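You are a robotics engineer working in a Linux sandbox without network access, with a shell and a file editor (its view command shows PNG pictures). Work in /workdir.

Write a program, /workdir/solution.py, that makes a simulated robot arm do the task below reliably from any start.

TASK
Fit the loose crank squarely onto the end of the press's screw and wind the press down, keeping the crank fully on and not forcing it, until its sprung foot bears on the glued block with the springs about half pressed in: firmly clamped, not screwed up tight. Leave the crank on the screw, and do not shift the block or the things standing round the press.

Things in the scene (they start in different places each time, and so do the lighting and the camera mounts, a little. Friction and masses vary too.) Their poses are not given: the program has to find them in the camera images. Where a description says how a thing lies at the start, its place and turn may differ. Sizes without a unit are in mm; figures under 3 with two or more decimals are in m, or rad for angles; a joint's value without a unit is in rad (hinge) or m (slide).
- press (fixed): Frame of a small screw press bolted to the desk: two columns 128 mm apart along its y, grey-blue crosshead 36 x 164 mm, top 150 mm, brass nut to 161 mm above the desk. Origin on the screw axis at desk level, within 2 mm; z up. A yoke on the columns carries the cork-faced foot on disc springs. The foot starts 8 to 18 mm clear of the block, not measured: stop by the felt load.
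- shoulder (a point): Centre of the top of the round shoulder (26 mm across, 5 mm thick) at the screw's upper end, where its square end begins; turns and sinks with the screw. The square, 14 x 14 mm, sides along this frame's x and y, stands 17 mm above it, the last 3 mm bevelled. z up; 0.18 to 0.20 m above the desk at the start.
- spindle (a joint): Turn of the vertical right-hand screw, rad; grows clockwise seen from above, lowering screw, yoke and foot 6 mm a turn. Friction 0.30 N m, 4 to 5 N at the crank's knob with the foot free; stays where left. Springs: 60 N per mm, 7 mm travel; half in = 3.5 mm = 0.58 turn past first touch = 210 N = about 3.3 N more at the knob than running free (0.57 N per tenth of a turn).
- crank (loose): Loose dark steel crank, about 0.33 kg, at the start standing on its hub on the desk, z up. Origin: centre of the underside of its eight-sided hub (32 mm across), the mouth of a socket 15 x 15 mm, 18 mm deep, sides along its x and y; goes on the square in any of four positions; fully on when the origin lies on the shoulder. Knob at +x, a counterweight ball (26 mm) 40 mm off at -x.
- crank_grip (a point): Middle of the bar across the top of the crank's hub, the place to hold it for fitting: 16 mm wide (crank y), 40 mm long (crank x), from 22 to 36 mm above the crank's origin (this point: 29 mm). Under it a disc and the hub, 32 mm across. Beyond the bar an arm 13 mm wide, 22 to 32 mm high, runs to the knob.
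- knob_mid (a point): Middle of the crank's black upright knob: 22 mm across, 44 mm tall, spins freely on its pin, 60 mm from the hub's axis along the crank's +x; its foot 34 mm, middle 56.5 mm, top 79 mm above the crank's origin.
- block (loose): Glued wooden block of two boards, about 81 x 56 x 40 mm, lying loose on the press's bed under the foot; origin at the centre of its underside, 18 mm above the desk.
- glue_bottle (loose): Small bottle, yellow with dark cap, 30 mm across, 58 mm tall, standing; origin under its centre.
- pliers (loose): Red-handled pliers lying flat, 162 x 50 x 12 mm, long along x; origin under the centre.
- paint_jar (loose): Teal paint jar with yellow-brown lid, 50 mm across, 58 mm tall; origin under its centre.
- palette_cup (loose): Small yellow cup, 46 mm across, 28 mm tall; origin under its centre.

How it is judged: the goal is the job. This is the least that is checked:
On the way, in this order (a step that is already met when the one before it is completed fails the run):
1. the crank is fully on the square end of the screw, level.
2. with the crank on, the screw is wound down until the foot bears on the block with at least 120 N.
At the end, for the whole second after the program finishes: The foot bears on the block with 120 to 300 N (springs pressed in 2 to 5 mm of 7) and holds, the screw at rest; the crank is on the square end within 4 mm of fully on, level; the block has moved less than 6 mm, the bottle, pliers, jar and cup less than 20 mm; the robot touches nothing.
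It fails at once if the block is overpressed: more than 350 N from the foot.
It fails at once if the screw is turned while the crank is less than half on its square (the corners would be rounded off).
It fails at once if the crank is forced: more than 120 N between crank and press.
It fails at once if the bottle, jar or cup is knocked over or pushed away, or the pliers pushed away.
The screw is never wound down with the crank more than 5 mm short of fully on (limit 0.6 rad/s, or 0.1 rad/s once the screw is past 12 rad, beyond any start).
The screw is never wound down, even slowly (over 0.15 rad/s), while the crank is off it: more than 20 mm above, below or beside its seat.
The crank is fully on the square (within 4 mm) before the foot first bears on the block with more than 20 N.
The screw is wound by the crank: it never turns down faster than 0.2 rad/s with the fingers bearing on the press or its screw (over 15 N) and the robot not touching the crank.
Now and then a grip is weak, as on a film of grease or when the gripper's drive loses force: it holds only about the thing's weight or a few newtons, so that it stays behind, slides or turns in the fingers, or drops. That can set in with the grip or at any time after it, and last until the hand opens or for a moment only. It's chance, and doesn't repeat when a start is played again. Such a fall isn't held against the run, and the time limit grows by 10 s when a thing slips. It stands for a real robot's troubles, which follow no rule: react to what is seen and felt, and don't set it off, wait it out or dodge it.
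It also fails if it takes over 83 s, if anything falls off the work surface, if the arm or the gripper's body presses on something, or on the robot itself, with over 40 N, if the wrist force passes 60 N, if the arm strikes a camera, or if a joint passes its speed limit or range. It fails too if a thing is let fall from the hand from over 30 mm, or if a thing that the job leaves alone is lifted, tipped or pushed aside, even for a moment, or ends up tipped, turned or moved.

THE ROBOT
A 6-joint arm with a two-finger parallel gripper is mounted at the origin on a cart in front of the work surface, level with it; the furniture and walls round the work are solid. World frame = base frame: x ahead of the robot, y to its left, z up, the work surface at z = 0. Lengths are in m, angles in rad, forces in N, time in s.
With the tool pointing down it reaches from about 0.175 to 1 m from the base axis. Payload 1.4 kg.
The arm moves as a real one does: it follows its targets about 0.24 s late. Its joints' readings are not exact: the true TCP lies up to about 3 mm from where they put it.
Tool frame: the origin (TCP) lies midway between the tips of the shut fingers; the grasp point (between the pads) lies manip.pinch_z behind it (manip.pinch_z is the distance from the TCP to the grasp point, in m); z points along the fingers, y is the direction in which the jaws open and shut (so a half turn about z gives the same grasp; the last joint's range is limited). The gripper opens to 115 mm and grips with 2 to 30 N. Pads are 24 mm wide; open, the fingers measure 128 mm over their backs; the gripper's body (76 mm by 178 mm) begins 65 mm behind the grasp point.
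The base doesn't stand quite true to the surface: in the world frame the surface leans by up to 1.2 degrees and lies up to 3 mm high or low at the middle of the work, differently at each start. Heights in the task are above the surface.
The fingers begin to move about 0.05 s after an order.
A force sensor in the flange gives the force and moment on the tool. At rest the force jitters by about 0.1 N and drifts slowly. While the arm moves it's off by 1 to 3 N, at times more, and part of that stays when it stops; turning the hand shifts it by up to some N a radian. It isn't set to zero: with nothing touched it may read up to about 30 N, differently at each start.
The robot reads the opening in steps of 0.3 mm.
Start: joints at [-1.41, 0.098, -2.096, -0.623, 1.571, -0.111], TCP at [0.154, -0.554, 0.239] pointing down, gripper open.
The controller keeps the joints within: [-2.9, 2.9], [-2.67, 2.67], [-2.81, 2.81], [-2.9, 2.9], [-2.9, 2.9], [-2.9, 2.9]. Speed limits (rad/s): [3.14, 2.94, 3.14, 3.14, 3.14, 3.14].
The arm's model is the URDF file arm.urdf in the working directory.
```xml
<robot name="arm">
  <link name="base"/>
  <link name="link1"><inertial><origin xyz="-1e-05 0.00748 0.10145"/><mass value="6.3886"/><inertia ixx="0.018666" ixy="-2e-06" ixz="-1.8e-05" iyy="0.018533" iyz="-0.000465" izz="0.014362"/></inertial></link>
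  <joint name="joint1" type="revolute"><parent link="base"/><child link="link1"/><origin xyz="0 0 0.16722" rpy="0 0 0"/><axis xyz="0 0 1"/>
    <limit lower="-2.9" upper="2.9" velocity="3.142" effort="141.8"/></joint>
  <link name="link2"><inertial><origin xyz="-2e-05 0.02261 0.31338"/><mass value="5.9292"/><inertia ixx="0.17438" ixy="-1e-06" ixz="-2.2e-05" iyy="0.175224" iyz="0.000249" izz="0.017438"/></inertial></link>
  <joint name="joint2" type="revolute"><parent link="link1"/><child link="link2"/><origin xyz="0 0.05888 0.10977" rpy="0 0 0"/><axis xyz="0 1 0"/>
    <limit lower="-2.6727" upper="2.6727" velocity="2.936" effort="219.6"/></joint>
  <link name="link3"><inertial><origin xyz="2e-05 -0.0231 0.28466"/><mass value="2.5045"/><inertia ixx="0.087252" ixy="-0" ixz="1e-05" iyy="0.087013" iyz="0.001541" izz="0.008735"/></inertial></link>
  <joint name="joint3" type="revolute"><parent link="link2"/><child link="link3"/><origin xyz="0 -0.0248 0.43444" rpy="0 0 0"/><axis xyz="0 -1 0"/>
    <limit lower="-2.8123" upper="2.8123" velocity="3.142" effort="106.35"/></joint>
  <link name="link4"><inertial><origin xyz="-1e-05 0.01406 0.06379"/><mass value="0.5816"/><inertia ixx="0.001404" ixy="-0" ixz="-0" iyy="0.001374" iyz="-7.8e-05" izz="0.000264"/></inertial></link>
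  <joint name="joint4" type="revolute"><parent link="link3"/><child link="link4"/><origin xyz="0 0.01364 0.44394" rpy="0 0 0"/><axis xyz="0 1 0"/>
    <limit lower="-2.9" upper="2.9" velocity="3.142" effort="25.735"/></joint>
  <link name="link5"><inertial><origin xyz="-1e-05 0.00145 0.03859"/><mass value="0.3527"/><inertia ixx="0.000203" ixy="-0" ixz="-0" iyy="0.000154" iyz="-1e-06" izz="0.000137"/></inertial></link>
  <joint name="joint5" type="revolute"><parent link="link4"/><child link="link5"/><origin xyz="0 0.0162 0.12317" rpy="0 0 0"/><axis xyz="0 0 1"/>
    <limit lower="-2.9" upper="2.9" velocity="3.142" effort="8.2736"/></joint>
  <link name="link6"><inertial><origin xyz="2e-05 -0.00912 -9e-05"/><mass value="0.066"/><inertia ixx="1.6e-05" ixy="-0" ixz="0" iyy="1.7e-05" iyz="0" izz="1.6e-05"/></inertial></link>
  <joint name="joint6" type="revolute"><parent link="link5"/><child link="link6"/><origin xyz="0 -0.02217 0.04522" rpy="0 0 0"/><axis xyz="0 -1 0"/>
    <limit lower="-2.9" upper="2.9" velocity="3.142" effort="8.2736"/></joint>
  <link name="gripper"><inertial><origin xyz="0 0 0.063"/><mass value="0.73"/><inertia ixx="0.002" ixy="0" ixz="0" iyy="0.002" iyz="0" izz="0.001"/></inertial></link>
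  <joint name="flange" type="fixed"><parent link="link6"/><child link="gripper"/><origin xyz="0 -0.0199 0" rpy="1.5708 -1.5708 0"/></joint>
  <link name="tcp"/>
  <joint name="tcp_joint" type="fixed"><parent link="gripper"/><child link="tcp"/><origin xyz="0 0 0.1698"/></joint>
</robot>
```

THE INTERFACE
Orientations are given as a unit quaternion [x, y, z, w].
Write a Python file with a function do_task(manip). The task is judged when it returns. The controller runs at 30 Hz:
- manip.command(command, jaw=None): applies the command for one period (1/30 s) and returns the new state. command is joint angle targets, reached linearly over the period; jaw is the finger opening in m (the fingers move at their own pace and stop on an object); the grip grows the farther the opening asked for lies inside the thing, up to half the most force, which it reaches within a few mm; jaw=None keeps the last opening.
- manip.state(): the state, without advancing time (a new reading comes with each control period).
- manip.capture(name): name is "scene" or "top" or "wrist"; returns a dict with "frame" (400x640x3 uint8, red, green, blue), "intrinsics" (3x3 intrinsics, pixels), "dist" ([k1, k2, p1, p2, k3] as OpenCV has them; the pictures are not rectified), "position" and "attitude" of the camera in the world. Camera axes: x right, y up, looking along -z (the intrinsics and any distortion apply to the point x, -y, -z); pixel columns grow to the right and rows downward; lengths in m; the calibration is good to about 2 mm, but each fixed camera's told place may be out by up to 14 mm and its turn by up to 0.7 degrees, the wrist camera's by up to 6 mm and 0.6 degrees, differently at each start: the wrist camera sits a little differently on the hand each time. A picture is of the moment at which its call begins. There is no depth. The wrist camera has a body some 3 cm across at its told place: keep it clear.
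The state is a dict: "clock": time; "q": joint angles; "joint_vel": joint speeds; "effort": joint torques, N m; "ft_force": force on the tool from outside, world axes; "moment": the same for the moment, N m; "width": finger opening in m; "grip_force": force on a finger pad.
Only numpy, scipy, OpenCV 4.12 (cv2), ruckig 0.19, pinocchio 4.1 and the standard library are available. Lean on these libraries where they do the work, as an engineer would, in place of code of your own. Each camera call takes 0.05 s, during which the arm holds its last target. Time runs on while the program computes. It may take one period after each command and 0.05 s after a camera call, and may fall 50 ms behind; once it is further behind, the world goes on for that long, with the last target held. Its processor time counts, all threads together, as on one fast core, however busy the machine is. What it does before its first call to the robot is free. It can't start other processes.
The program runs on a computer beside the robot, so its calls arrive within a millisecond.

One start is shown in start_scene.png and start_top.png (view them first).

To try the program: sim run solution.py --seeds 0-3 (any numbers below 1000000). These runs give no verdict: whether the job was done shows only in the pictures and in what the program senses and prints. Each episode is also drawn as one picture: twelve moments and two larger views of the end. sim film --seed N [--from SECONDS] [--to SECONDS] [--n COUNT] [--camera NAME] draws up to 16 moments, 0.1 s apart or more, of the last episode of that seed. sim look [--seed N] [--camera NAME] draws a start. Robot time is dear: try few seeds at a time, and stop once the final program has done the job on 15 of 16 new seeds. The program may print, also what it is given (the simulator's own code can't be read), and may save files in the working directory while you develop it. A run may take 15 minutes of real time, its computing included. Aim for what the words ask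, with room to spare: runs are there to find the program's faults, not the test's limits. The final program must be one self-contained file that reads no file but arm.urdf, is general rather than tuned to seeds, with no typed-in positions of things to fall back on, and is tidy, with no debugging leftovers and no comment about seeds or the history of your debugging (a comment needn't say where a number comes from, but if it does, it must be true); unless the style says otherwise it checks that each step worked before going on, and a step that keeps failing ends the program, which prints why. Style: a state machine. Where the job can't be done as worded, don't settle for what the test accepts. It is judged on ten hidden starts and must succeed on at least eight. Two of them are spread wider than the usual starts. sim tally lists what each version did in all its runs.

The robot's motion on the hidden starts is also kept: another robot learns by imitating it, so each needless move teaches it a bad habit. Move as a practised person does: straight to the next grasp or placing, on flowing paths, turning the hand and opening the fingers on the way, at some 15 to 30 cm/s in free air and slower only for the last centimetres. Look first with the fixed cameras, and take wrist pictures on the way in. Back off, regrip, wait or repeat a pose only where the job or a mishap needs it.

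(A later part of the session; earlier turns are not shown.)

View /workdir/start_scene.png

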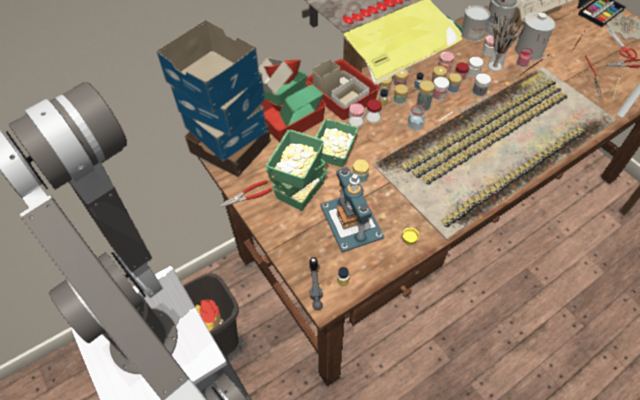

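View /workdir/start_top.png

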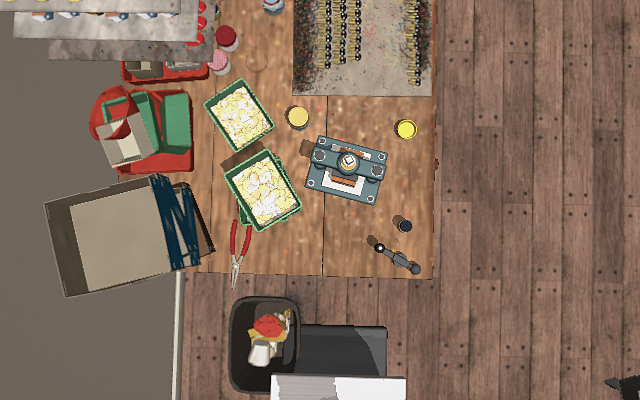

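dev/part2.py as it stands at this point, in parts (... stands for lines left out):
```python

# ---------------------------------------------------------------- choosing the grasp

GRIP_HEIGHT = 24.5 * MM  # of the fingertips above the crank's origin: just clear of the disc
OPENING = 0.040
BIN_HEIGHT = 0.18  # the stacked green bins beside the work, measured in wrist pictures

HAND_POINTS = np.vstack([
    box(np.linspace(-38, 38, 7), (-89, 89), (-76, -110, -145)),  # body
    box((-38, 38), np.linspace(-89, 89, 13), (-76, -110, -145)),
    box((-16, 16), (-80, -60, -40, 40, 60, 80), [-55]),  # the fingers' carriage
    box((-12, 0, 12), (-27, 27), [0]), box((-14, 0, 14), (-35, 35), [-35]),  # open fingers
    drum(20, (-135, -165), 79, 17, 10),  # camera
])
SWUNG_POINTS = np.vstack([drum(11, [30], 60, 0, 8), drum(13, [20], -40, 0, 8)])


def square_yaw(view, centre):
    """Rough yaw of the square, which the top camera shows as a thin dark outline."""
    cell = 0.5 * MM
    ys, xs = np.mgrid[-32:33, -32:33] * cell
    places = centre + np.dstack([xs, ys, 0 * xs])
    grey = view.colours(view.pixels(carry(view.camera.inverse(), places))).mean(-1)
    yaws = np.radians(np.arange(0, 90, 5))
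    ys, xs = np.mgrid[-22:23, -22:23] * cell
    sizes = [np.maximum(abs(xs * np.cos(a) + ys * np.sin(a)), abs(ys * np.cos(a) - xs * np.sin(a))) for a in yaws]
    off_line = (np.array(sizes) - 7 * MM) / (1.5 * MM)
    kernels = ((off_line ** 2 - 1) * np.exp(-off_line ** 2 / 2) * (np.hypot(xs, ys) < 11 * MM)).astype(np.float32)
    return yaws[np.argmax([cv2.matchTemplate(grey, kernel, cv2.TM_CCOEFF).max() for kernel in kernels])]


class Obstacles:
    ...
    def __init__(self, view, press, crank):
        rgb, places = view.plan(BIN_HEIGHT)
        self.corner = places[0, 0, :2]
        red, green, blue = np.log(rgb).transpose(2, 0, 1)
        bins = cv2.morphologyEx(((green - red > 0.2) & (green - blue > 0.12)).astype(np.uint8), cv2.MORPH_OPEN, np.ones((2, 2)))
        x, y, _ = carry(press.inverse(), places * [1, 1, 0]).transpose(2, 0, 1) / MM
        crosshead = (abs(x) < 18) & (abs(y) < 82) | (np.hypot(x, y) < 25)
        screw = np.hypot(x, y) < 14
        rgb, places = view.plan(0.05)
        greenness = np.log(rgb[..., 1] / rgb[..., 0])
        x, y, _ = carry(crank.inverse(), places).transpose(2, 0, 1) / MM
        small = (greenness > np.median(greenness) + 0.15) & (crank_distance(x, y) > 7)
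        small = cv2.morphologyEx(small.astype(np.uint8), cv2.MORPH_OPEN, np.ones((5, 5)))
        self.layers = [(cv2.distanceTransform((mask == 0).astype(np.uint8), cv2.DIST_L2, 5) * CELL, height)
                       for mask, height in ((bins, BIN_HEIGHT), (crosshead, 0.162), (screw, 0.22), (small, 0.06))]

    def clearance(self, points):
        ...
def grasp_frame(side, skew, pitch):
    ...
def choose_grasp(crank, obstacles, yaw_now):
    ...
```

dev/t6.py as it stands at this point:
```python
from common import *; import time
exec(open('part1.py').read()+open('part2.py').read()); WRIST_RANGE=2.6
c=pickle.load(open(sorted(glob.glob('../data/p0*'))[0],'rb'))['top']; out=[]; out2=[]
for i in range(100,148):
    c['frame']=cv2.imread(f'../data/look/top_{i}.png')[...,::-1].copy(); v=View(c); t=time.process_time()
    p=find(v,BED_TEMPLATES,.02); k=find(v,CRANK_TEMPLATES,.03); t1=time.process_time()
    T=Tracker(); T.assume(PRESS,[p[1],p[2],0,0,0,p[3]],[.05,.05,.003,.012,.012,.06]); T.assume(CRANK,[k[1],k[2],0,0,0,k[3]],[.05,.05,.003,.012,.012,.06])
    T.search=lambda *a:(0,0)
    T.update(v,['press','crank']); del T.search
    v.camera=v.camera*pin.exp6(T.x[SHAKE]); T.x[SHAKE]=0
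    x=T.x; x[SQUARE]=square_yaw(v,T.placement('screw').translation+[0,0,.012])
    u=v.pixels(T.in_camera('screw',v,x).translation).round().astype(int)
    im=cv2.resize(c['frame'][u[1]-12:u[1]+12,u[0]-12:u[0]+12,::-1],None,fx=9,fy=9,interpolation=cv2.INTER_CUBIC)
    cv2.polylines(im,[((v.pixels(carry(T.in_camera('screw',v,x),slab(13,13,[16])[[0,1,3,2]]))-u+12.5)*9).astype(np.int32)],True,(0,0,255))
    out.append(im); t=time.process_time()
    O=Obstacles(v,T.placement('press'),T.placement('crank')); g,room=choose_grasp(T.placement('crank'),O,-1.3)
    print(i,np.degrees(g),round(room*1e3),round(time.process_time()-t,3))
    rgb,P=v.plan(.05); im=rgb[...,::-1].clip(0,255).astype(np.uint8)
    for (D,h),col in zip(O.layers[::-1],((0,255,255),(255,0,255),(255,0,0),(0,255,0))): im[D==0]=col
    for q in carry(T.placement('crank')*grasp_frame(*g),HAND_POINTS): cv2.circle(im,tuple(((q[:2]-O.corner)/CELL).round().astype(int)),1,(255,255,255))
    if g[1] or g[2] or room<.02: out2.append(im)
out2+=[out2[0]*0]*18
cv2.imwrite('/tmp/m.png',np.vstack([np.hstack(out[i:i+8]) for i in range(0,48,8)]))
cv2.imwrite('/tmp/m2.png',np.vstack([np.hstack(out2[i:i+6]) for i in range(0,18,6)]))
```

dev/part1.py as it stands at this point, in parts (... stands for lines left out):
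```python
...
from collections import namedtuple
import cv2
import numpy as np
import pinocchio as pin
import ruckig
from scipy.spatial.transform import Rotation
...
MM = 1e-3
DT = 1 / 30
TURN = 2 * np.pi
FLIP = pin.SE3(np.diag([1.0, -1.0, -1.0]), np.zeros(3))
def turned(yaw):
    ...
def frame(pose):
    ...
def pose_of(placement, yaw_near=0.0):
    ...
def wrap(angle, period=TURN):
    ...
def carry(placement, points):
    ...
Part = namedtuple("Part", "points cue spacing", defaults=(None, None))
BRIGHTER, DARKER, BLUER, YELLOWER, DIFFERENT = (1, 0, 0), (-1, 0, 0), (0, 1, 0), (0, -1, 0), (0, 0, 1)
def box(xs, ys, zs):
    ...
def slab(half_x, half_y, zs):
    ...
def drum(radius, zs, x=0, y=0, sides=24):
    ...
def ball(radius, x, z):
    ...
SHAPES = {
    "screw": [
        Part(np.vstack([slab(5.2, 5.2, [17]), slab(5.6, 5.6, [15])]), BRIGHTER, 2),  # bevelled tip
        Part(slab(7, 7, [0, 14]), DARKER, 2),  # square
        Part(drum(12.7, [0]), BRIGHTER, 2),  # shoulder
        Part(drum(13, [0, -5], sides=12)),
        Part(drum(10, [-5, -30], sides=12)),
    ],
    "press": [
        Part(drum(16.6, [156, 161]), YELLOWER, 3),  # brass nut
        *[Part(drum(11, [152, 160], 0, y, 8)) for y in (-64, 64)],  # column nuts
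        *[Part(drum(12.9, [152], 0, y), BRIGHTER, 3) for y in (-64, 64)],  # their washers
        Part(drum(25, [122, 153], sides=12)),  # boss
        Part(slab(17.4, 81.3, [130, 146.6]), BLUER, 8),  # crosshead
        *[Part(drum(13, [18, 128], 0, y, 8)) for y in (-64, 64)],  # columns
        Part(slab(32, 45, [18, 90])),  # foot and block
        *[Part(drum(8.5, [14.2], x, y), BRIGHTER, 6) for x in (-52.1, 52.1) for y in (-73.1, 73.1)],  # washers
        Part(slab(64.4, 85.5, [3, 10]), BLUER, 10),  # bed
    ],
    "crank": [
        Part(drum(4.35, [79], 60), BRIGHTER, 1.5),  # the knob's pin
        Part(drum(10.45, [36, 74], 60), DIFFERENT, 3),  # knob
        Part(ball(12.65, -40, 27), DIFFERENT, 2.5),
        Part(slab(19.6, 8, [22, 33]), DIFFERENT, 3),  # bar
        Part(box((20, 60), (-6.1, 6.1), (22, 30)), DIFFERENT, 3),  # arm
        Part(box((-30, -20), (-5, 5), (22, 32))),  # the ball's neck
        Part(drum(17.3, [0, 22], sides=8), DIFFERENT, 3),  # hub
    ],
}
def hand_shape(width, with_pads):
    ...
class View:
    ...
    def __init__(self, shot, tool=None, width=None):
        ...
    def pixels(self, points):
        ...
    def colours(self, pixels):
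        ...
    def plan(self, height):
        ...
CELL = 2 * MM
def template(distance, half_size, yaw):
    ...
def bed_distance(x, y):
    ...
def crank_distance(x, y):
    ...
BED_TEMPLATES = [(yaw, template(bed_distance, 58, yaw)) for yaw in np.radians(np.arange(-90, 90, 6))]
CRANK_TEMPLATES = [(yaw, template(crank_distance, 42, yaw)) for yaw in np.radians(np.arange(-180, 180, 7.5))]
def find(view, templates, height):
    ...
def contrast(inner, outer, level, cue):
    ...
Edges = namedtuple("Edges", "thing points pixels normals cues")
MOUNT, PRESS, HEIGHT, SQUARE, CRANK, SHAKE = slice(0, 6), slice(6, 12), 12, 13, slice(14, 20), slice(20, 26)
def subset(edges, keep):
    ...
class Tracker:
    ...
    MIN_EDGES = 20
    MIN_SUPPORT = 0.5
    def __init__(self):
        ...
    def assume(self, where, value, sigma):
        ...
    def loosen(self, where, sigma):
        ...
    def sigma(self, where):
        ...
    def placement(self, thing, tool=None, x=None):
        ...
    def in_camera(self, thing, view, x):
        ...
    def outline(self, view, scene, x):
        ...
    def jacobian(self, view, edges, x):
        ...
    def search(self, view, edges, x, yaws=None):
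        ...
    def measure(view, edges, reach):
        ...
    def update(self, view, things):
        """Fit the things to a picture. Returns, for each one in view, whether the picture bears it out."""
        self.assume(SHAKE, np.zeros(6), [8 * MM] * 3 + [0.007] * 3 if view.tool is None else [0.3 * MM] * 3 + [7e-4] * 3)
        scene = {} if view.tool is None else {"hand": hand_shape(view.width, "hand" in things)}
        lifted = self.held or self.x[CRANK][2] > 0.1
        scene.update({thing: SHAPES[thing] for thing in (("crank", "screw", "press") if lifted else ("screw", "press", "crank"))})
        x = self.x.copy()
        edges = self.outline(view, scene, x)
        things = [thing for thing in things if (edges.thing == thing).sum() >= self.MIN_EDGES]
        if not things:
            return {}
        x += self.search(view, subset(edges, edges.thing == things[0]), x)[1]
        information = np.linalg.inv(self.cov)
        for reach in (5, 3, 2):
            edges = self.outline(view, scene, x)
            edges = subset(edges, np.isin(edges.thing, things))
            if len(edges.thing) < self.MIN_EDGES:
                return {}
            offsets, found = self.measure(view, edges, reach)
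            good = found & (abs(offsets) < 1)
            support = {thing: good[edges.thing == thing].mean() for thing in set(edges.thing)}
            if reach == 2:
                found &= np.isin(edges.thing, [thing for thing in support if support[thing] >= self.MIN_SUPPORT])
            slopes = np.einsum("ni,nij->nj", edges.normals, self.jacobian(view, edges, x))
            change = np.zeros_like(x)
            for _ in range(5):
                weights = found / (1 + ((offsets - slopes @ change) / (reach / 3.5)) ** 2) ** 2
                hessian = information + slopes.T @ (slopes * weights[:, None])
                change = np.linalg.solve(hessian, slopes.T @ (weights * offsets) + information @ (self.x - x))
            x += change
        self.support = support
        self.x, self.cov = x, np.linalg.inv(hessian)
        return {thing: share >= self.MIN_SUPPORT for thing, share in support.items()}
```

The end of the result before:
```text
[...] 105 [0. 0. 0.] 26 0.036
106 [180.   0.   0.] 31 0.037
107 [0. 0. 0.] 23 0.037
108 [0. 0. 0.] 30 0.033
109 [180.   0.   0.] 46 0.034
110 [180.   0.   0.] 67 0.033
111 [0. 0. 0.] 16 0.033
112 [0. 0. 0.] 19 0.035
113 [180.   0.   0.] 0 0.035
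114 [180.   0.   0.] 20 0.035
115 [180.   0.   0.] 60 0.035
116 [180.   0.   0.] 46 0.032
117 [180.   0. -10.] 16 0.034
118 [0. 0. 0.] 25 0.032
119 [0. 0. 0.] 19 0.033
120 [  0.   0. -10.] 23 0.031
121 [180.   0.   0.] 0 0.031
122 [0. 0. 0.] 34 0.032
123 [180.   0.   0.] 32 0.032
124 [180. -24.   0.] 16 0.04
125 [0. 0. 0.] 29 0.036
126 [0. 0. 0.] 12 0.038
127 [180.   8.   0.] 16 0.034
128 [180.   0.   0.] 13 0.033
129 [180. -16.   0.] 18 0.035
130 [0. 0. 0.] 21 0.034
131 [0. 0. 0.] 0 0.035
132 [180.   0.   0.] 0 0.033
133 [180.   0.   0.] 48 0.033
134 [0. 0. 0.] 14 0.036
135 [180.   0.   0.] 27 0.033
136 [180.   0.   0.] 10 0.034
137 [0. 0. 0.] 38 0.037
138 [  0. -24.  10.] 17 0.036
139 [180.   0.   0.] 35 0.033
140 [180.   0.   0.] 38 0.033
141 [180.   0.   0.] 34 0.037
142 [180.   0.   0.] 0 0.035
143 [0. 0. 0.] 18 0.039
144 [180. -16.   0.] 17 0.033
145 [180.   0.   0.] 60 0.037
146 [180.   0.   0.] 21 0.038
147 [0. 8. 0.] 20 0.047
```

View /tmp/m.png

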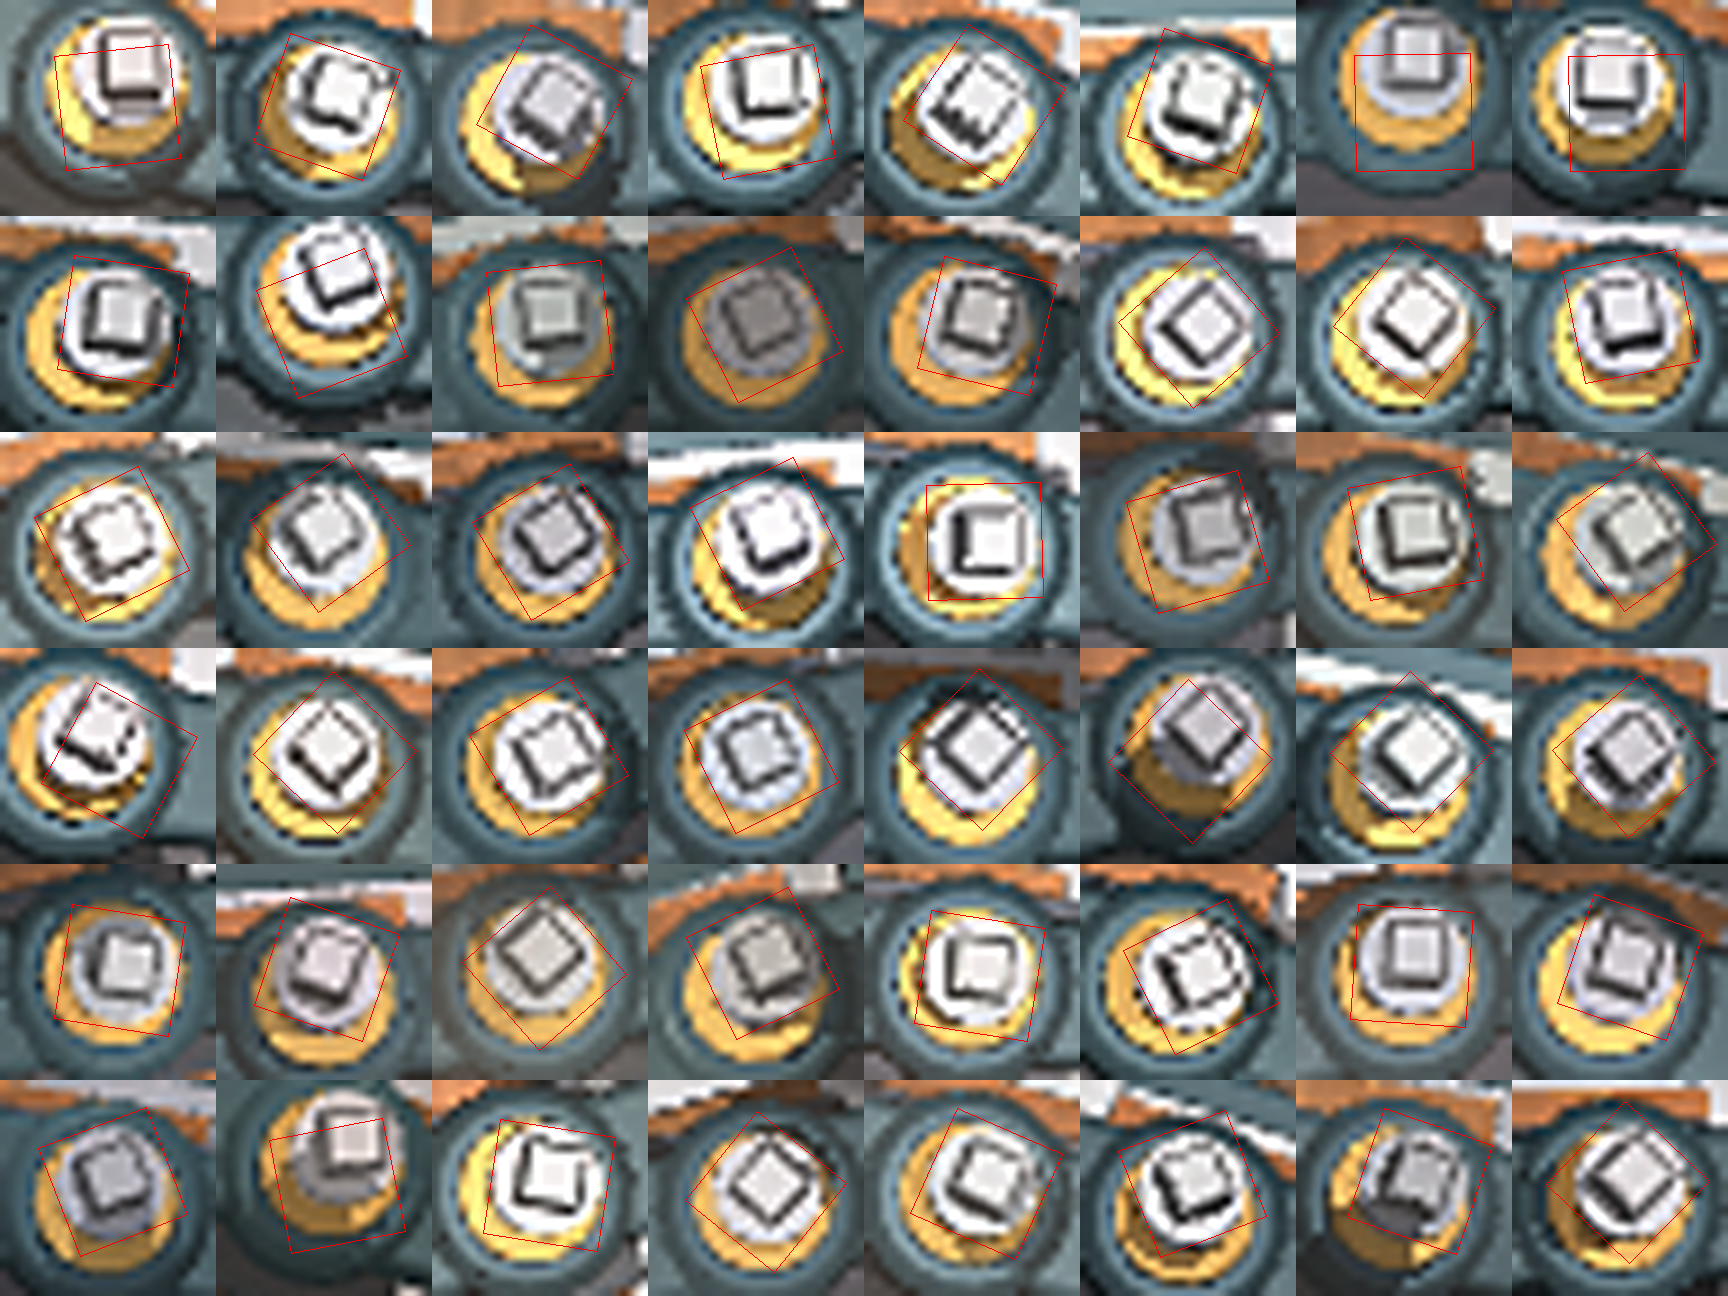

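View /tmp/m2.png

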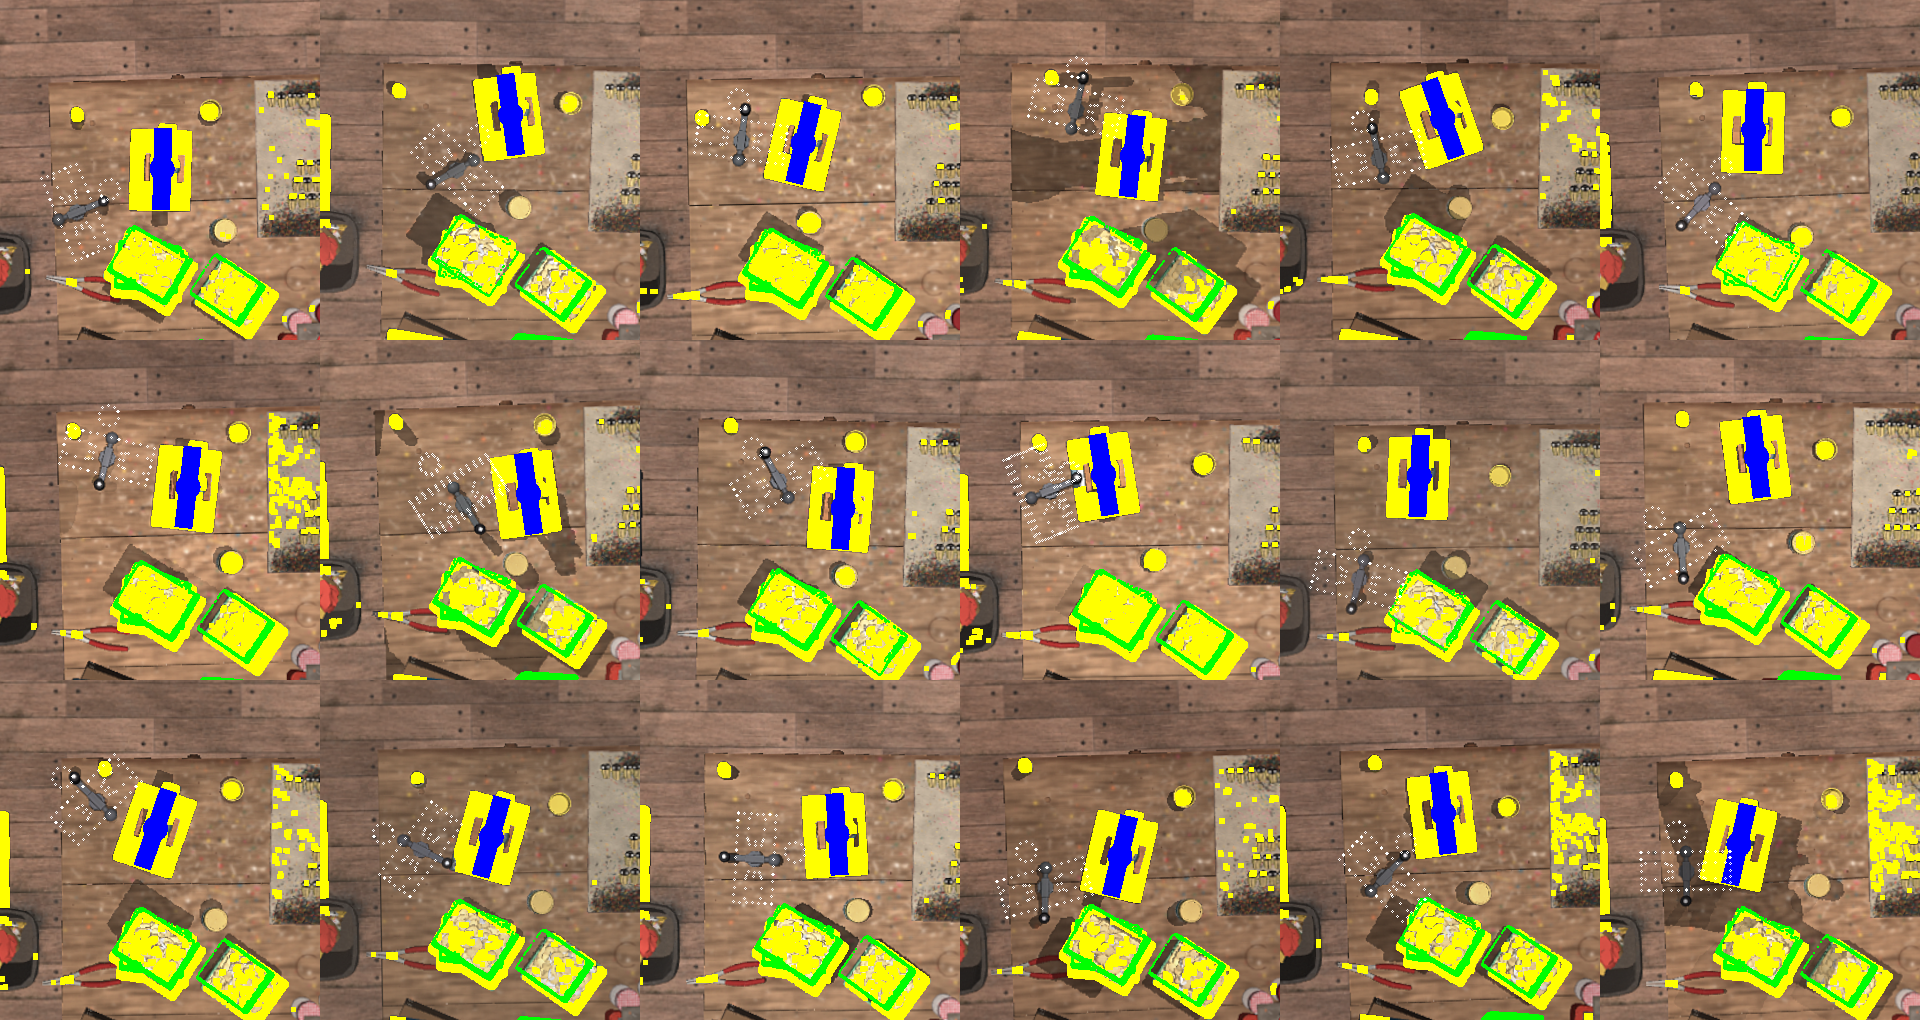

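```bash
cd /workdir/dev; python - <<'E'
s=open('part2.py').read()
a=s.index('HAND_POINTS = '); b=s.index('def square_yaw')
s=s[:a]+'''BODY_POINTS = np.vstack([
    box(np.linspace(-38, 38, 9), (-89, 89), (-76, -110, -145)),
    box((-38, 38), np.linspace(-89, 89, 17), (-76, -110, -145)),
    box((-16, 16), np.linspace(-89, 89, 9), [-55]),  # the fingers' carriage
    drum(20, (-135, -165), 79, 17, 10),  # the camera
])
CRANK_POINTS = np.vstack([drum(11, [30], 60, 0, 8), drum(16, [10], 0, 0, 8), drum(13, [20], -40, 0, 8)])


'''+s[b:]
s=s.replace("np.median(greenness) + 0.15","np.median(greenness) + 0.09")
a=s.index('        self.layers = ['); 
s=s[:a]+'''        self.layers = [(self.signed_distance(mask > 0), height)
                       for mask, height in ((bins, BIN_HEIGHT), (crosshead, 0.162), (screw, 0.22), (small, 0.06))]

    @staticmethod
    def signed_distance(mask):
        outside, inside = (cv2.distanceTransform(side.astype(np.uint8), cv2.DIST_L2, 5) for side in (~mask, mask))
        return (outside - inside) * CELL

    def clearance(self, points):
        size = np.array(self.layers[0][0].shape[::-1])
        col, row = np.clip(np.round((points[:, :2] - self.corner) / CELL).astype(int), 0, size - 1).T
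        return min(np.maximum(beside[row, col], points[:, 2] - height).min() for beside, height in self.layers)


class Grasp(namedtuple("Grasp", "side pitch shift")):
    """A grasp of the crank's bar; side, 0 or pi, puts the camera over the knob or over the ball.

    In a tight place the hand leans along the bar by pitch, or comes down to one side of it by shift
    with the jaws wider open, so that they draw the crank over as they close.
    """

    @property
    def opening(self):
        return OPENING + 2 * abs(self.shift)

    def tool(self):
        """The tool in the crank's frame."""
        lean = np.sin(self.pitch)
        return pin.SE3(pin.exp3(np.array([0.0, self.pitch, 0.0])) @ turned(self.side),
                       np.array([-5 * MM * lean, self.shift, GRIP_HEIGHT + 9 * MM * abs(lean)])) * FLIP

    def clearance(self, crank, obstacles):
        half = self.opening / 2 / MM
        fingers = np.vstack([box((-12, 0, 12), (-half - back, half + back), [z]) for back, z in ((7, 0), (15, -35))])
        room = obstacles.clearance(carry(crank * self.tool(), np.vstack([BODY_POINTS, fingers])))
        if self.shift:
            room = min(room, obstacles.clearance(carry(crank, CRANK_POINTS + [0, self.shift, 0])) + 6 * MM)
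        return room


def choose_grasp(crank, obstacles, yaw_now):
    """The plainest grasp that leaves room round the hand, and that room."""
    options = []
    for side in (0.0, np.pi):
        yaw = wrap(pose_of(crank)[5] + side)
        if abs(yaw - np.arctan2(*crank.translation[1::-1])) > WRIST_RANGE:
            continue
        for pitch in np.radians([0, -10, 10, -20, 20]):
            for shift in MM * np.arange(-30, 31, 6):
                grasp = Grasp(side, pitch, shift)
                room = grasp.clearance(crank, obstacles)
                cost = 0.1 * abs(yaw - yaw_now) + 40 * abs(shift) + 3 * abs(pitch) + 200 * max(12 * MM - room, 0)
                options.append((cost, grasp, room))
    return min(options)[1:]
'''
open('part2.py','w').write(s)
s=open('t6.py').read()
s=s.replace("np.degrees(g),","np.degrees(g[:2]),round(g[2]*1e3),").replace("grasp_frame(*g),HAND_POINTS","g.tool(),BODY_POINTS").replace("im[D==0]","im[D<=0]").replace("room<.02","room<.012").replace("WRIST_RANGE=2.6","WRIST_RANGE=2.7")
open('t6.py','w').write(s)
E
python t6.py | awk '!/\[ *(180|0)\. +0\.\] 0 [1-9][0-9]/'
```

View /tmp/m2.png

```text
102 [180.   0.] 24 16 0.042
103 [0. 0.] -6 16 0.041
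113 [180.   0.] 18 11 0.047
117 [180.   0.] 6 15 0.046
120 [  0. -10.] 0 20 0.034
121 [180.   0.] 30 17 0.037
124 [180. -20.] 0 10 0.038
129 [180.   0.] 24 14 0.039
131 [0. 0.] -24 16 0.039
132 [180.   0.] 18 -1 0.042
136 [180.   0.] 6 14 0.038
138 [0. 0.] -18 14 0.04
142 [180.   0.] 18 16 0.044
144 [180.   0.] 18 12 0.039
```

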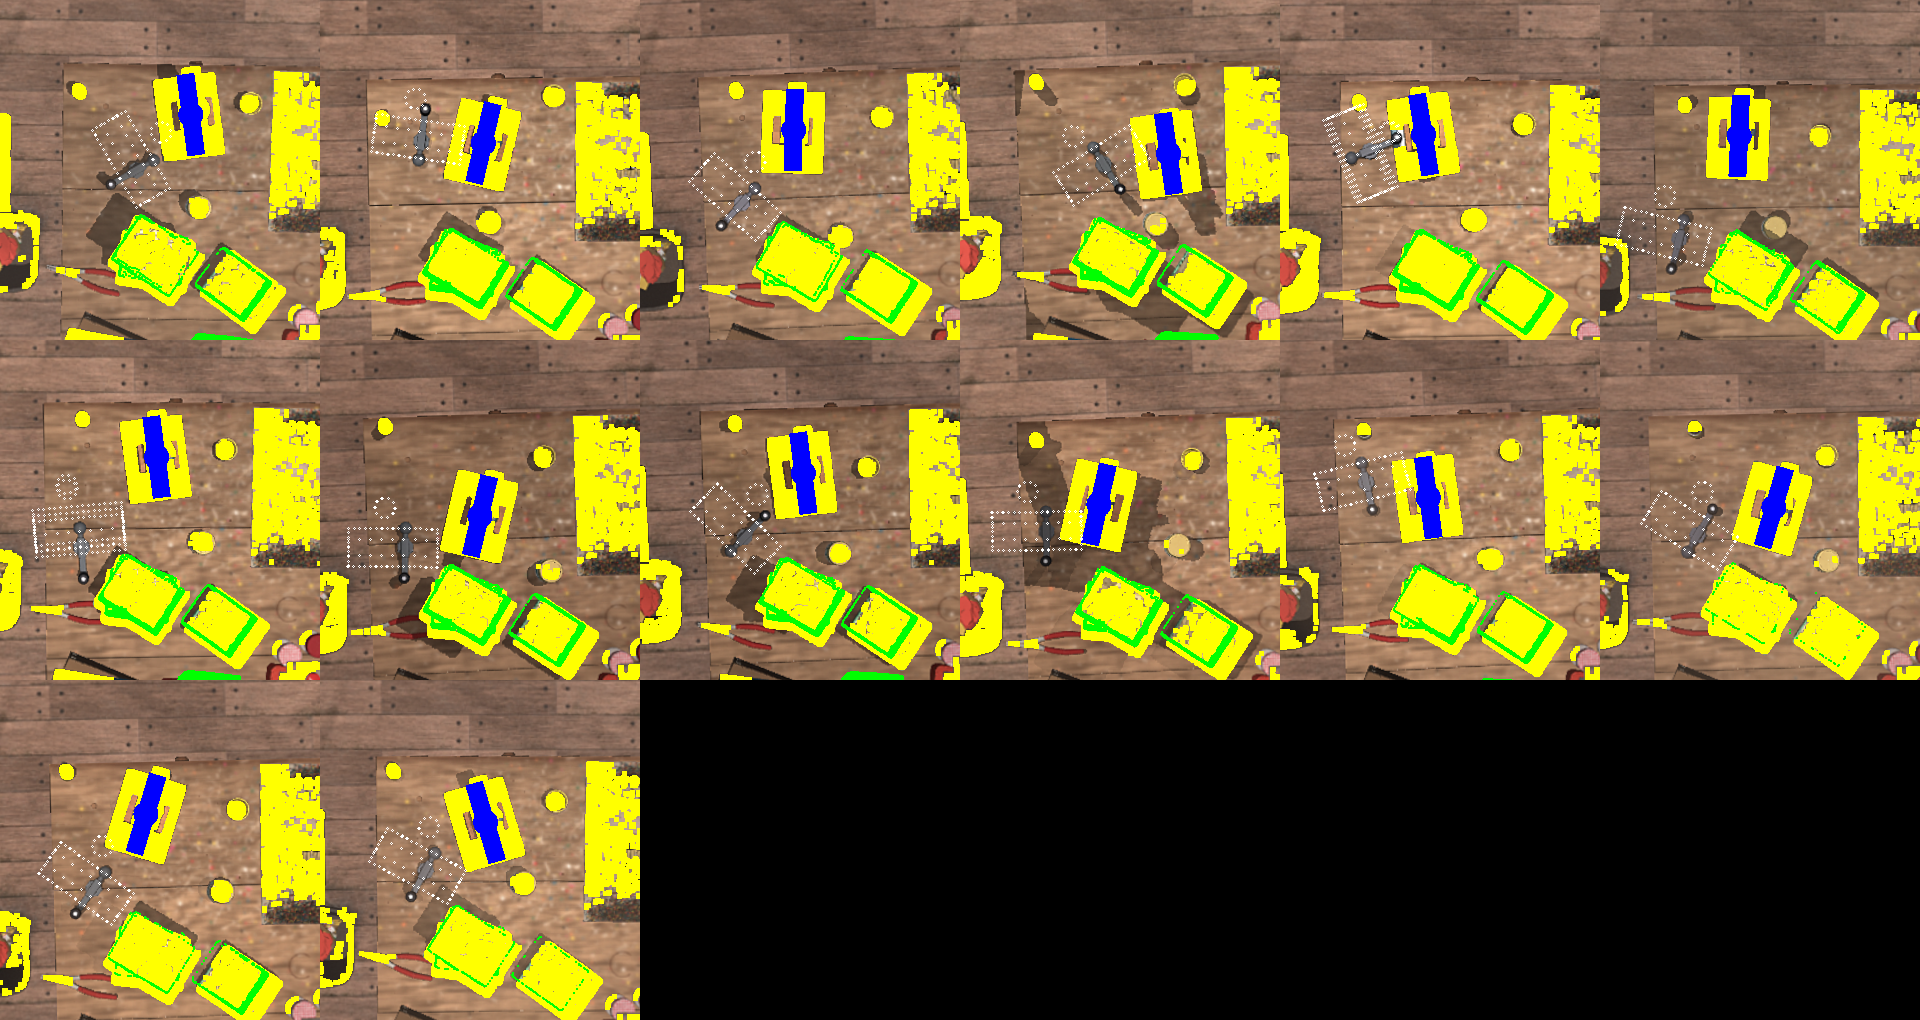

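```bash
cd /workdir/dev; python - <<'E'
s=open('part2.py').read()
a=s.index("        bins = cv2.morph"); b=s.index("    @staticmethod")
s=s[:a]+'''        green_cells = ((green - red > 0.08) & (green - blue > 0.08)).astype(np.uint8)
        outlines, _ = cv2.findContours(cv2.morphologyEx(green_cells, cv2.MORPH_CLOSE, np.ones((3, 3))),
                                       cv2.RETR_EXTERNAL, cv2.CHAIN_APPROX_SIMPLE)
        bins = np.zeros_like(green_cells)
        for hull in map(cv2.convexHull, outlines):
            if cv2.contourArea(hull) * CELL ** 2 > 0.04 ** 2:
                cv2.fillConvexPoly(bins, hull, 1)

        rgb, places = view.plan(0.05)
        x, y, _ = carry(press.inverse(), places).transpose(2, 0, 1) / MM
        crosshead = (abs(x) < 18) & (abs(y) < 82) | (np.hypot(x, y) < 25)
        screw, block, bed = np.hypot(x, y) < 14, (abs(x) < 35) & (abs(y) < 48), bed_distance(x, y)

        greenness = np.log(rgb[..., 1] / rgb[..., 0])  # the desk is redder than the things on it
        x, y, _ = carry(crank.inverse(), places).transpose(2, 0, 1) / MM
        small = (greenness > np.median(greenness) + 0.08) & (crank_distance(x, y) > 7) & (bed > 6)
        small = cv2.morphologyEx(small.astype(np.uint8), cv2.MORPH_OPEN, np.ones((5, 5)))
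        self.layers = [(self.signed_distance(mask > 0), height) for mask, height in (
            (bins, BIN_HEIGHT), (crosshead, 0.162), (screw, 0.22), (block, 0.1), (bed < 0, 0.014), (small, 0.06))]

'''+s[b:]
open('part2.py','w').write(s)
s=open('t6.py').read()
s=s.replace("((0,255,255),(255,0,255),(255,0,0),(0,255,0))","((0,255,255),(90,90,90),(0,0,0),(255,0,255),(255,0,0),(0,255,0))")
open('t6.py','w').write(s)
E
python t6.py | awk '!/\[ *(180|0)\. +0\.\] 0 [1-9][0-9]/'
cat > part3.py <<'E'


# ---------------------------------------------------------------- the arm

WRIST_RANGE = 2.7  # of the hand's yaw, either side of the direction from the base
MODEL = pin.buildModelFromUrdf("arm.urdf")
DATA = MODEL.createData()
TCP = MODEL.getFrameId("tcp")


class Failure(Exception):
    """The job can't be carried on."""


def forward(q):
    pin.framesForwardKinematics(MODEL, DATA, np.asarray(q))
    return DATA.oMf[TCP].copy()


def inverse(tool, q):
    for _ in range(20):
        error = pin.log6(forward(q).actInv(tool)).vector
        if abs(error).max() < 1e-6:
            break
        q = q + np.linalg.solve(pin.computeFrameJacobian(MODEL, DATA, q, TCP), error)
    if abs(error).max() > 1e-4 or (abs(q) > MODEL.upperPositionLimit).any():
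        raise Failure("the hand's path leaves the arm's reach")
    return q


class Arm:
    """Moves the hand by smooth strokes that add up, so that strokes which overlap flow into each other.

    The hand's pose is that of the tool frame turned upright.
    """

    LEAD = 0.12  # s of speed fed forward, which keeps the lagging arm from cutting curves
    DELAY = 0.12  # s that the arm then still runs behind its plan

    def __init__(self, manip):
        self.manip = manip
        self.state = manip.state()
        self.q = np.array(self.state["q"])
        self.base = pose_of(forward(self.q) * FLIP)
        self.planned = self.base.copy()
        self.strokes = []
        self.time = self.clock
        self.jaw = None

    @property
    def clock(self):
        return self.state["clock"]

    @property
    def width(self):
        return self.state["width"]

    @property
    def force(self):
        return np.array(self.state["ft_force"])

    @property
    def tool(self):
        return forward(self.state["q"])

    @property
    def pose(self):
        return pose_of(self.tool * FLIP, self.planned[5])

    @property
    def goal(self):
        return self.base + sum(change for _, _, change in self.strokes)

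    @property
    def time_left(self):
        return max([start + profile.duration for start, profile, _ in self.strokes], default=self.time) - self.time

    def move(self, goal, speed=0.28, at_least=0.0):
        """Start a straight stroke from the present goal to a new one."""
        if not self.strokes:
            self.time = self.manip.state()["clock"]
        change = goal - self.goal
        size = max(np.linalg.norm(change[:3]), 0.16 * np.linalg.norm(change[3:]), 1e-6)
        request, profile = ruckig.InputParameter(1), ruckig.Trajectory(1)
        request.current_position, request.target_position = [0.0], [1.0]
        request.max_velocity, request.max_acceleration, request.max_jerk = [speed / size], [0.8 / size], [5 / size]
        request.minimum_duration = at_least
        ruckig.Ruckig(1).calculate(request, profile)
        self.strokes.append((self.time, profile, change))

    def halt(self):
        """Drop all strokes and hold the pose that the hand has reached."""
        self.strokes = []
        self.base = self.pose
        self.planned = self.base.copy()

    def step(self, shift=0.0):
        """One control period; shift is added to the path. Time lost to a picture is made up gradually."""
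        lag = self.manip.state()["clock"] - self.time
        self.time += DT + np.clip(lag, 0, DT / 2)
        if lag > 0.15:
            self.strokes = [(start + lag - 0.15, *rest) for start, *rest in self.strokes]
            self.time += lag - 0.15
        self.base = self.base + shift + sum(change for start, profile, change in self.strokes
                                            if start + profile.duration <= self.time)
        self.strokes = [stroke for stroke in self.strokes if stroke[0] + stroke[1].duration > self.time]
        pose, velocity = self.base.copy(), shift / DT
        for start, profile, change in self.strokes:
            (share,), (rate,), _ = profile.at_time(self.time - start)
            pose, velocity = pose + share * change, velocity + rate * change
        self.planned = pose
        self.q = inverse(frame(pose + self.LEAD * velocity) * FLIP, self.q)
        self.state = self.manip.command(self.q, self.jaw)

    def picture(self, camera):
        state = self.manip.state()
        shot = self.manip.capture(camera)
        return View(shot, forward(state["q"]), state["width"]) if camera == "wrist" else View(shot)
E
cat > part4.py <<'E'


# ---------------------------------------------------------------- the job

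SQUARE_HEIGHT = 17 * MM
RADIUS = 60 * MM
PITCH = 6 * MM / TURN
KNOB_GRIP_HEIGHT = 43 * MM


def raised(pose, height):
    return pose + np.array([0, 0, height, 0, 0, 0])


def lifted(height):
    return pin.SE3(np.eye(3), np.array([0.0, 0.0, height]))


class Job:
    def __init__(self, manip):
        self.arm = Arm(manip)
        self.tracker = Tracker()
        self.last_look = -np.inf

    def say(self, text):
        print(f"{self.arm.clock:5.1f} s  {text}")

    def run(self):
        state = self.survey
        while state:
            self.say(state.__name__)
            state = state()

    def look(self, *things, every=0.0):
        if self.arm.clock - self.last_look < every:
            return {}
        self.last_look = self.arm.clock
        self.tracker.loosen(PRESS, [0.1 * MM] * 3 + [2e-4] * 3)
        self.tracker.loosen(CRANK, [0.15 * MM] * 3 + [0.002] * 3)
        return self.tracker.update(self.arm.picture("wrist"), things)

    def wait(self, seconds):
        for _ in range(round(seconds / DT)):
            self.arm.step()

    def survey(self):
        arm, tracker = self.arm, self.tracker
        self.look("hand")
        view = arm.picture("top")
        for where, templates, height in ((PRESS, BED_TEMPLATES, 0.02), (CRANK, CRANK_TEMPLATES, 0.03)):
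            score, x, y, yaw = find(view, templates, height)
            tracker.assume(where, [x, y, 0, 0, 0, yaw], [0.05, 0.05, 4 * MM, 0.012, 0.012, 0.06])
        tracker.update(view, ("press", "crank"))
        view.camera = view.camera * pin.exp6(tracker.x[SHAKE])
        tracker.x[SQUARE] = square_yaw(view, tracker.placement("screw").translation + [0, 0, 12 * MM])
        crank = tracker.placement("crank")
        self.grasp, room = choose_grasp(crank, Obstacles(view, tracker.placement("press"), crank), arm.planned[5])
        self.say(f"{self.grasp} {room}")
        return self.reach

    def reach(self):
        arm, tracker = self.arm, self.tracker

        def target():
            return pose_of(tracker.placement("crank") * self.grasp.tool() * FLIP, yaw)

        yaw = wrap(tracker.x[CRANK][5] + self.grasp.side)
        arm.jaw = self.grasp.opening
        height = arm.planned[2] - target()[2]
        arm.move(raised(target(), height), 0.3)
        seen = 0
        for next_height, speed, overlap in ((0.13, 0.2, 0.55), (0.012, 0.2, 0.4), (0.0, 0.04, 0.25), (None, 0, 0)):
            while arm.time_left > overlap or (next_height == 0.012 and seen < 2):
                arm.step()
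                if np.linalg.norm(arm.pose[:2] - target()[:2]) < 0.12 and arm.pose[2] - target()[2] > 0.05:
                    result = self.look("crank", "press", "screw", every=0.27)
                    if result.get("crank"):
                        seen += 1
                        arm.move(raised(target(), height), 0.1, 0.3)
            if next_height is not None:
                height = next_height
                arm.move(raised(target(), height), speed)
        return self.grip

    def grip(self):
        arm, tracker = self.arm, self.tracker
        self.wait(0.1)
        arm.jaw = 0.006
        while arm.state["grip_force"] < 10:
            arm.step()
        held = pose_of((arm.tool * FLIP).actInv(tracker.placement("crank")), self.grasp.side)
        held[[1, 5]] = 0, self.grasp.side
        tracker.held = True
        tracker.assume(CRANK, held, [1.5 * MM, 0.7 * MM, 1 * MM, 0.008, 0.015, 0.02])
        return self.transfer

    def over_screw(self, height):
        """The hand's pose that holds the crank this far above its seat."""
        screw = self.tracker.placement("screw") * pin.SE3(turned(self.quarter * TURN / 4), np.array([0, 0, height]))
        return pose_of(screw * frame(self.tracker.x[CRANK]).inverse(), self.arm.goal[5])

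    def transfer(self):
        arm, tracker = self.arm, self.tracker
        start = arm.goal
        way = tracker.x[PRESS][:2] - start[:2]
        options = []
        for self.quarter in range(4):
            yaw = self.over_screw(0)[5]
            across = abs(np.sin(yaw - np.arctan2(way[1], way[0])))
            if abs(yaw - np.arctan2(*tracker.x[PRESS][1::-1])) < WRIST_RANGE:
                options.append((abs(yaw - start[5]) + 5 * max(0.6 - across, 0), self.quarter))
        self.quarter = min(options)[1]
        height = SQUARE_HEIGHT + 0.025
        arm.move(raised(start, self.over_screw(height)[2] - start[2]), 0.25)
        while arm.planned[2] < start[2] + 0.16:
            arm.step()
            self.look("crank", every=0.27)
        arm.move(self.over_screw(height), 0.2)
        for next_height, overlap in ((SQUARE_HEIGHT + 5 * MM, 0.3), (None, 0.05)):
            while arm.time_left > overlap:
                arm.step()
                if arm.time_left > 0.35 and self.look("press", "screw", "crank", every=0.2):
                    arm.move(self.over_screw(height), 0.1, 0.3)
            if next_height:
                height = next_height
                arm.move(self.over_screw(height), 0.1)
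        return self.fit

    def fit(self):
        arm, tracker = self.arm, self.tracker
        self.look("press", "screw", "crank")
        forces = []
        for _ in range(300):
            seat = self.over_screw(0)
            error = arm.pose - seat
            gap = error[2]
            if gap > SQUARE_HEIGHT + 1.5 * MM:
                forces.append(arm.force)
            force = arm.force - np.mean(forces[-5:], axis=0)
            if force[2] > 6 or gap < -4 * MM:
                break
            shift = np.zeros(6)
            if gap > SQUARE_HEIGHT:
                shift = -3 * DT * error
            shift[2] = -0.025 * DT
            arm.step(shift)
        self.say(f"gap {gap/MM:.1f} {force}")
        return self.take_knob

    def take_knob(self):
        arm, tracker = self.arm, self.tracker
        crank = pose_of(tracker.placement("crank", arm.tool))
        tracker.held = False
        tracker.assume(CRANK, crank, [1 * MM] * 3 + [0.02] * 3)
        arm.halt()
        arm.jaw = OPENING
        self.wait(0.15)

        def target():
            knob = tracker.placement("crank") * pin.SE3(np.eye(3), np.array([RADIUS, 0, KNOB_GRIP_HEIGHT]))
            return np.r_[knob.translation, tracker.x[PRESS][3:5], arm.goal[5]]

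        arm.move(target(), 0.2)
        while arm.time_left > 0:
            arm.step()
            if arm.time_left > 0.3 and self.look("crank", "press", every=0.2):
                arm.move(target(), 0.1, 0.3)
        self.say(f"crank on screw {pose_of(tracker.placement('screw').actInv(tracker.placement('crank')))*1e3}")
        self.wait(0.1)
        self.zero = arm.force
        arm.jaw = 0.012
        while arm.state["grip_force"] < 10:
            arm.step()
        return self.wind

    def wind(self):
        arm, tracker = self.arm, self.tracker
        screw = tracker.placement("screw")
        start = screw.actInv(frame(arm.planned)).translation
        angle0 = np.arctan2(start[1], start[0])

        def place(angle):
            radius = RADIUS + (np.hypot(*start[:2]) - RADIUS) * np.exp(-angle * 3)
            return carry(screw, np.array([radius * np.cos(angle0 - angle), radius * np.sin(angle0 - angle), start[2] - PITCH * angle]))

        angle = rate = 0.0
        log = []
        while angle < 3.8 * TURN:
            rate = min(rate + 4 * DT, 2.0)
            arm.step(np.r_[place(angle + rate * DT) - place(angle), 0, 0, 0])
            angle += rate * DT
            here = screw.actInv(arm.tool).translation
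            a = np.arctan2(here[1], here[0])
            f = turned(a).T @ screw.rotation.T @ (arm.force - self.zero)
            log.append(f[1])
            if len(log) > 200 and np.mean(log[-30:]) > np.mean(log[20:114]) + 3:
                break
        self.wait(0.6)
        self.say(f"turns {angle/TURN}")
        arm.jaw = OPENING
        self.wait(0.3)
        arm.move(raised(arm.goal, 0.07))
        self.wait(0.9)
        self.look("crank", "press")
        self.say(f"crank on screw {pose_of(tracker.placement('screw').actInv(tracker.placement('crank')))*1e3}")


def do_task(manip):
    try:
        Job(manip).run()
    except Failure as failure:
        print("Stopped:", failure)
E
python - <<'E'
s=open('part1.py').read()
s=s.replace('''        x += self.search(view, subset(edges, edges.thing == things[0]), x)[1]
''','''        if view.tool is not None:
            x += self.search(view, subset(edges, edges.thing == things[0]), x)[1]
''')
open('part1.py','w').write(s)
E
cat > rec.py <<'E'


import pickle as _pk, time as _tm, os as _os
np.set_printoptions(precision=2, suppress=True, linewidth=170)
class _Rec:
    def __init__(s, m): s.m=m; s.log=[]; s.pics=[]; s.pinch_z=m.pinch_z; s.upd=[]
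    def state(s): return s.m.state()
    def command(s, q, jaw=None):
        jaw=_hook(s,jaw)
        st=s.m.command(q, jaw); s.log.append(dict(st, cmd=np.array(q), jaw=jaw)); return st
    def capture(s, n):
        st=s.m.state(); c=s.m.capture(n); s.pics.append(dict(c, s=st, name=n)); return c
def _hook(r,jaw): return jaw
_do=do_task
def do_task(manip):
    r=_Rec(manip); u=Tracker.update; notes=[]
    def upd(T, view, things):
        before=(T.x.copy(),T.cov.copy(),T.held); t=_tm.process_time(); T.support={}
        res=u(T, view, things)
        r.upd.append(dict(pic=len(r.pics)-1,before=before,x=T.x.copy(),cov=T.cov.copy(),held=T.held,things=things,support=dict(T.support),cpu=_tm.process_time()-t)); return res
    Tracker.update=upd
    say=Job.say
    def sy(j,t): notes.append((j.arm.clock,t)); say(j,t)
    Job.say=sy
    try: _do(r)
    finally:
        Tracker.update=u; Job.say=say
        f='data/r_%d.pkl'%int(_tm.time()*100%1e8); _pk.dump(dict(log=r.log,pics=r.pics,upd=r.upd,notes=notes),open(f,'wb')); print(f)
E
cat > mk.sh <<'E'
cd /workdir/dev; cat part1.py part2.py part3.py part4.py > ../solution.py; cat ../solution.py rec.py $1 > run.py
E
sh mk.sh; cd ..; sim run dev/run.py --seeds 106,104
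```

```text
101 [0. 0.] -6 13 0.046
102 [180.   0.] 24 12 0.045
103 [0. 0.] -12 9 0.048
111 [0. 0.] -6 12 0.042
113 [180.   0.] 24 13 0.044
117 [180.   0.] 12 12 0.04
120 [  0. -10.] 0 22 0.037
121 [180.   0.] 30 13 0.04
124 [180. -20.] 24 14 0.041
128 [180.   0.] 6 13 0.04
129 [180. -20.] 0 16 0.045
131 [0. 0.] -24 13 0.047
132 [180.   0.] 30 4 0.046
134 [0. 0.] -6 13 0.047
136 [180.   0.] 18 12 0.05
138 [0. 0.] -24 12 0.045
142 [180.   0.] 18 13 0.054
144 [180.   0.] 24 11 0.049
seed 106: ran (19.95 s, 0.38 s of it while the program computed)
  peaks (forces smoothed over 0.04 s; joint_speed as a share of its limit): {'wrist_N': 11.31, 'joint_speed': 0.31}
  printed:
      0.0 s  survey
      0.0 s  Grasp(side=3.141592653589793, pitch=np.float64(0.0), shift=np.float64(0.0)) 0.026000000536441803
      0.0 s  reach
      4.4 s  grip
      4.7 s  transfer
      7.1 s  fit
      7.5 s  gap 18.0 [-5.67  0.34 10.92]
      7.5 s  take_knob
      8.4 s  crank on screw [   1.67   -0.42   18.03   -0.07   -4.5  1570.91]
      8.7 s  wind
     17.4 s  turns 2.4934274417730213
     18.6 s  crank on screw [   1.67   -0.39   18.02   -0.26   -4.52 1570.95]
    data/r_21881562.pkl
seed 104: ran (21.71 s, 0.38 s of it while the program computed)
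  peaks (forces smoothed over 0.04 s; joint_speed as a share of its limit): {'wrist_N': 20.81, 'joint_speed': 0.33}
  printed:
      0.0 s  survey
      0.0 s  Grasp(side=0.0, pitch=np.float64(0.0), shift=np.float64(0.0)) 0.023968998342752457
      0.0 s  reach
      3.9 s  grip
      4.3 s  transfer
      6.7 s  fit
      7.8 s  gap 0.2 [-10.31   3.26  16.57]
      7.8 s  take_knob
      8.7 s  crank on screw [    0.59    -0.65     0.04   -11.28     5.14 -1568.2 ]
      9.0 s  wind
     19.2 s  turns 2.970892271048706
     20.4 s  crank on screw [    0.59    -0.65     0.04   -11.34     5.21 -1568.21]
    data/r_21881607.pkl
seed 104 drawn, picture: /workdir/pics/film_7_104.png
seed 106 drawn, picture: /workdir/pics/film_7_106.png
2 run
```

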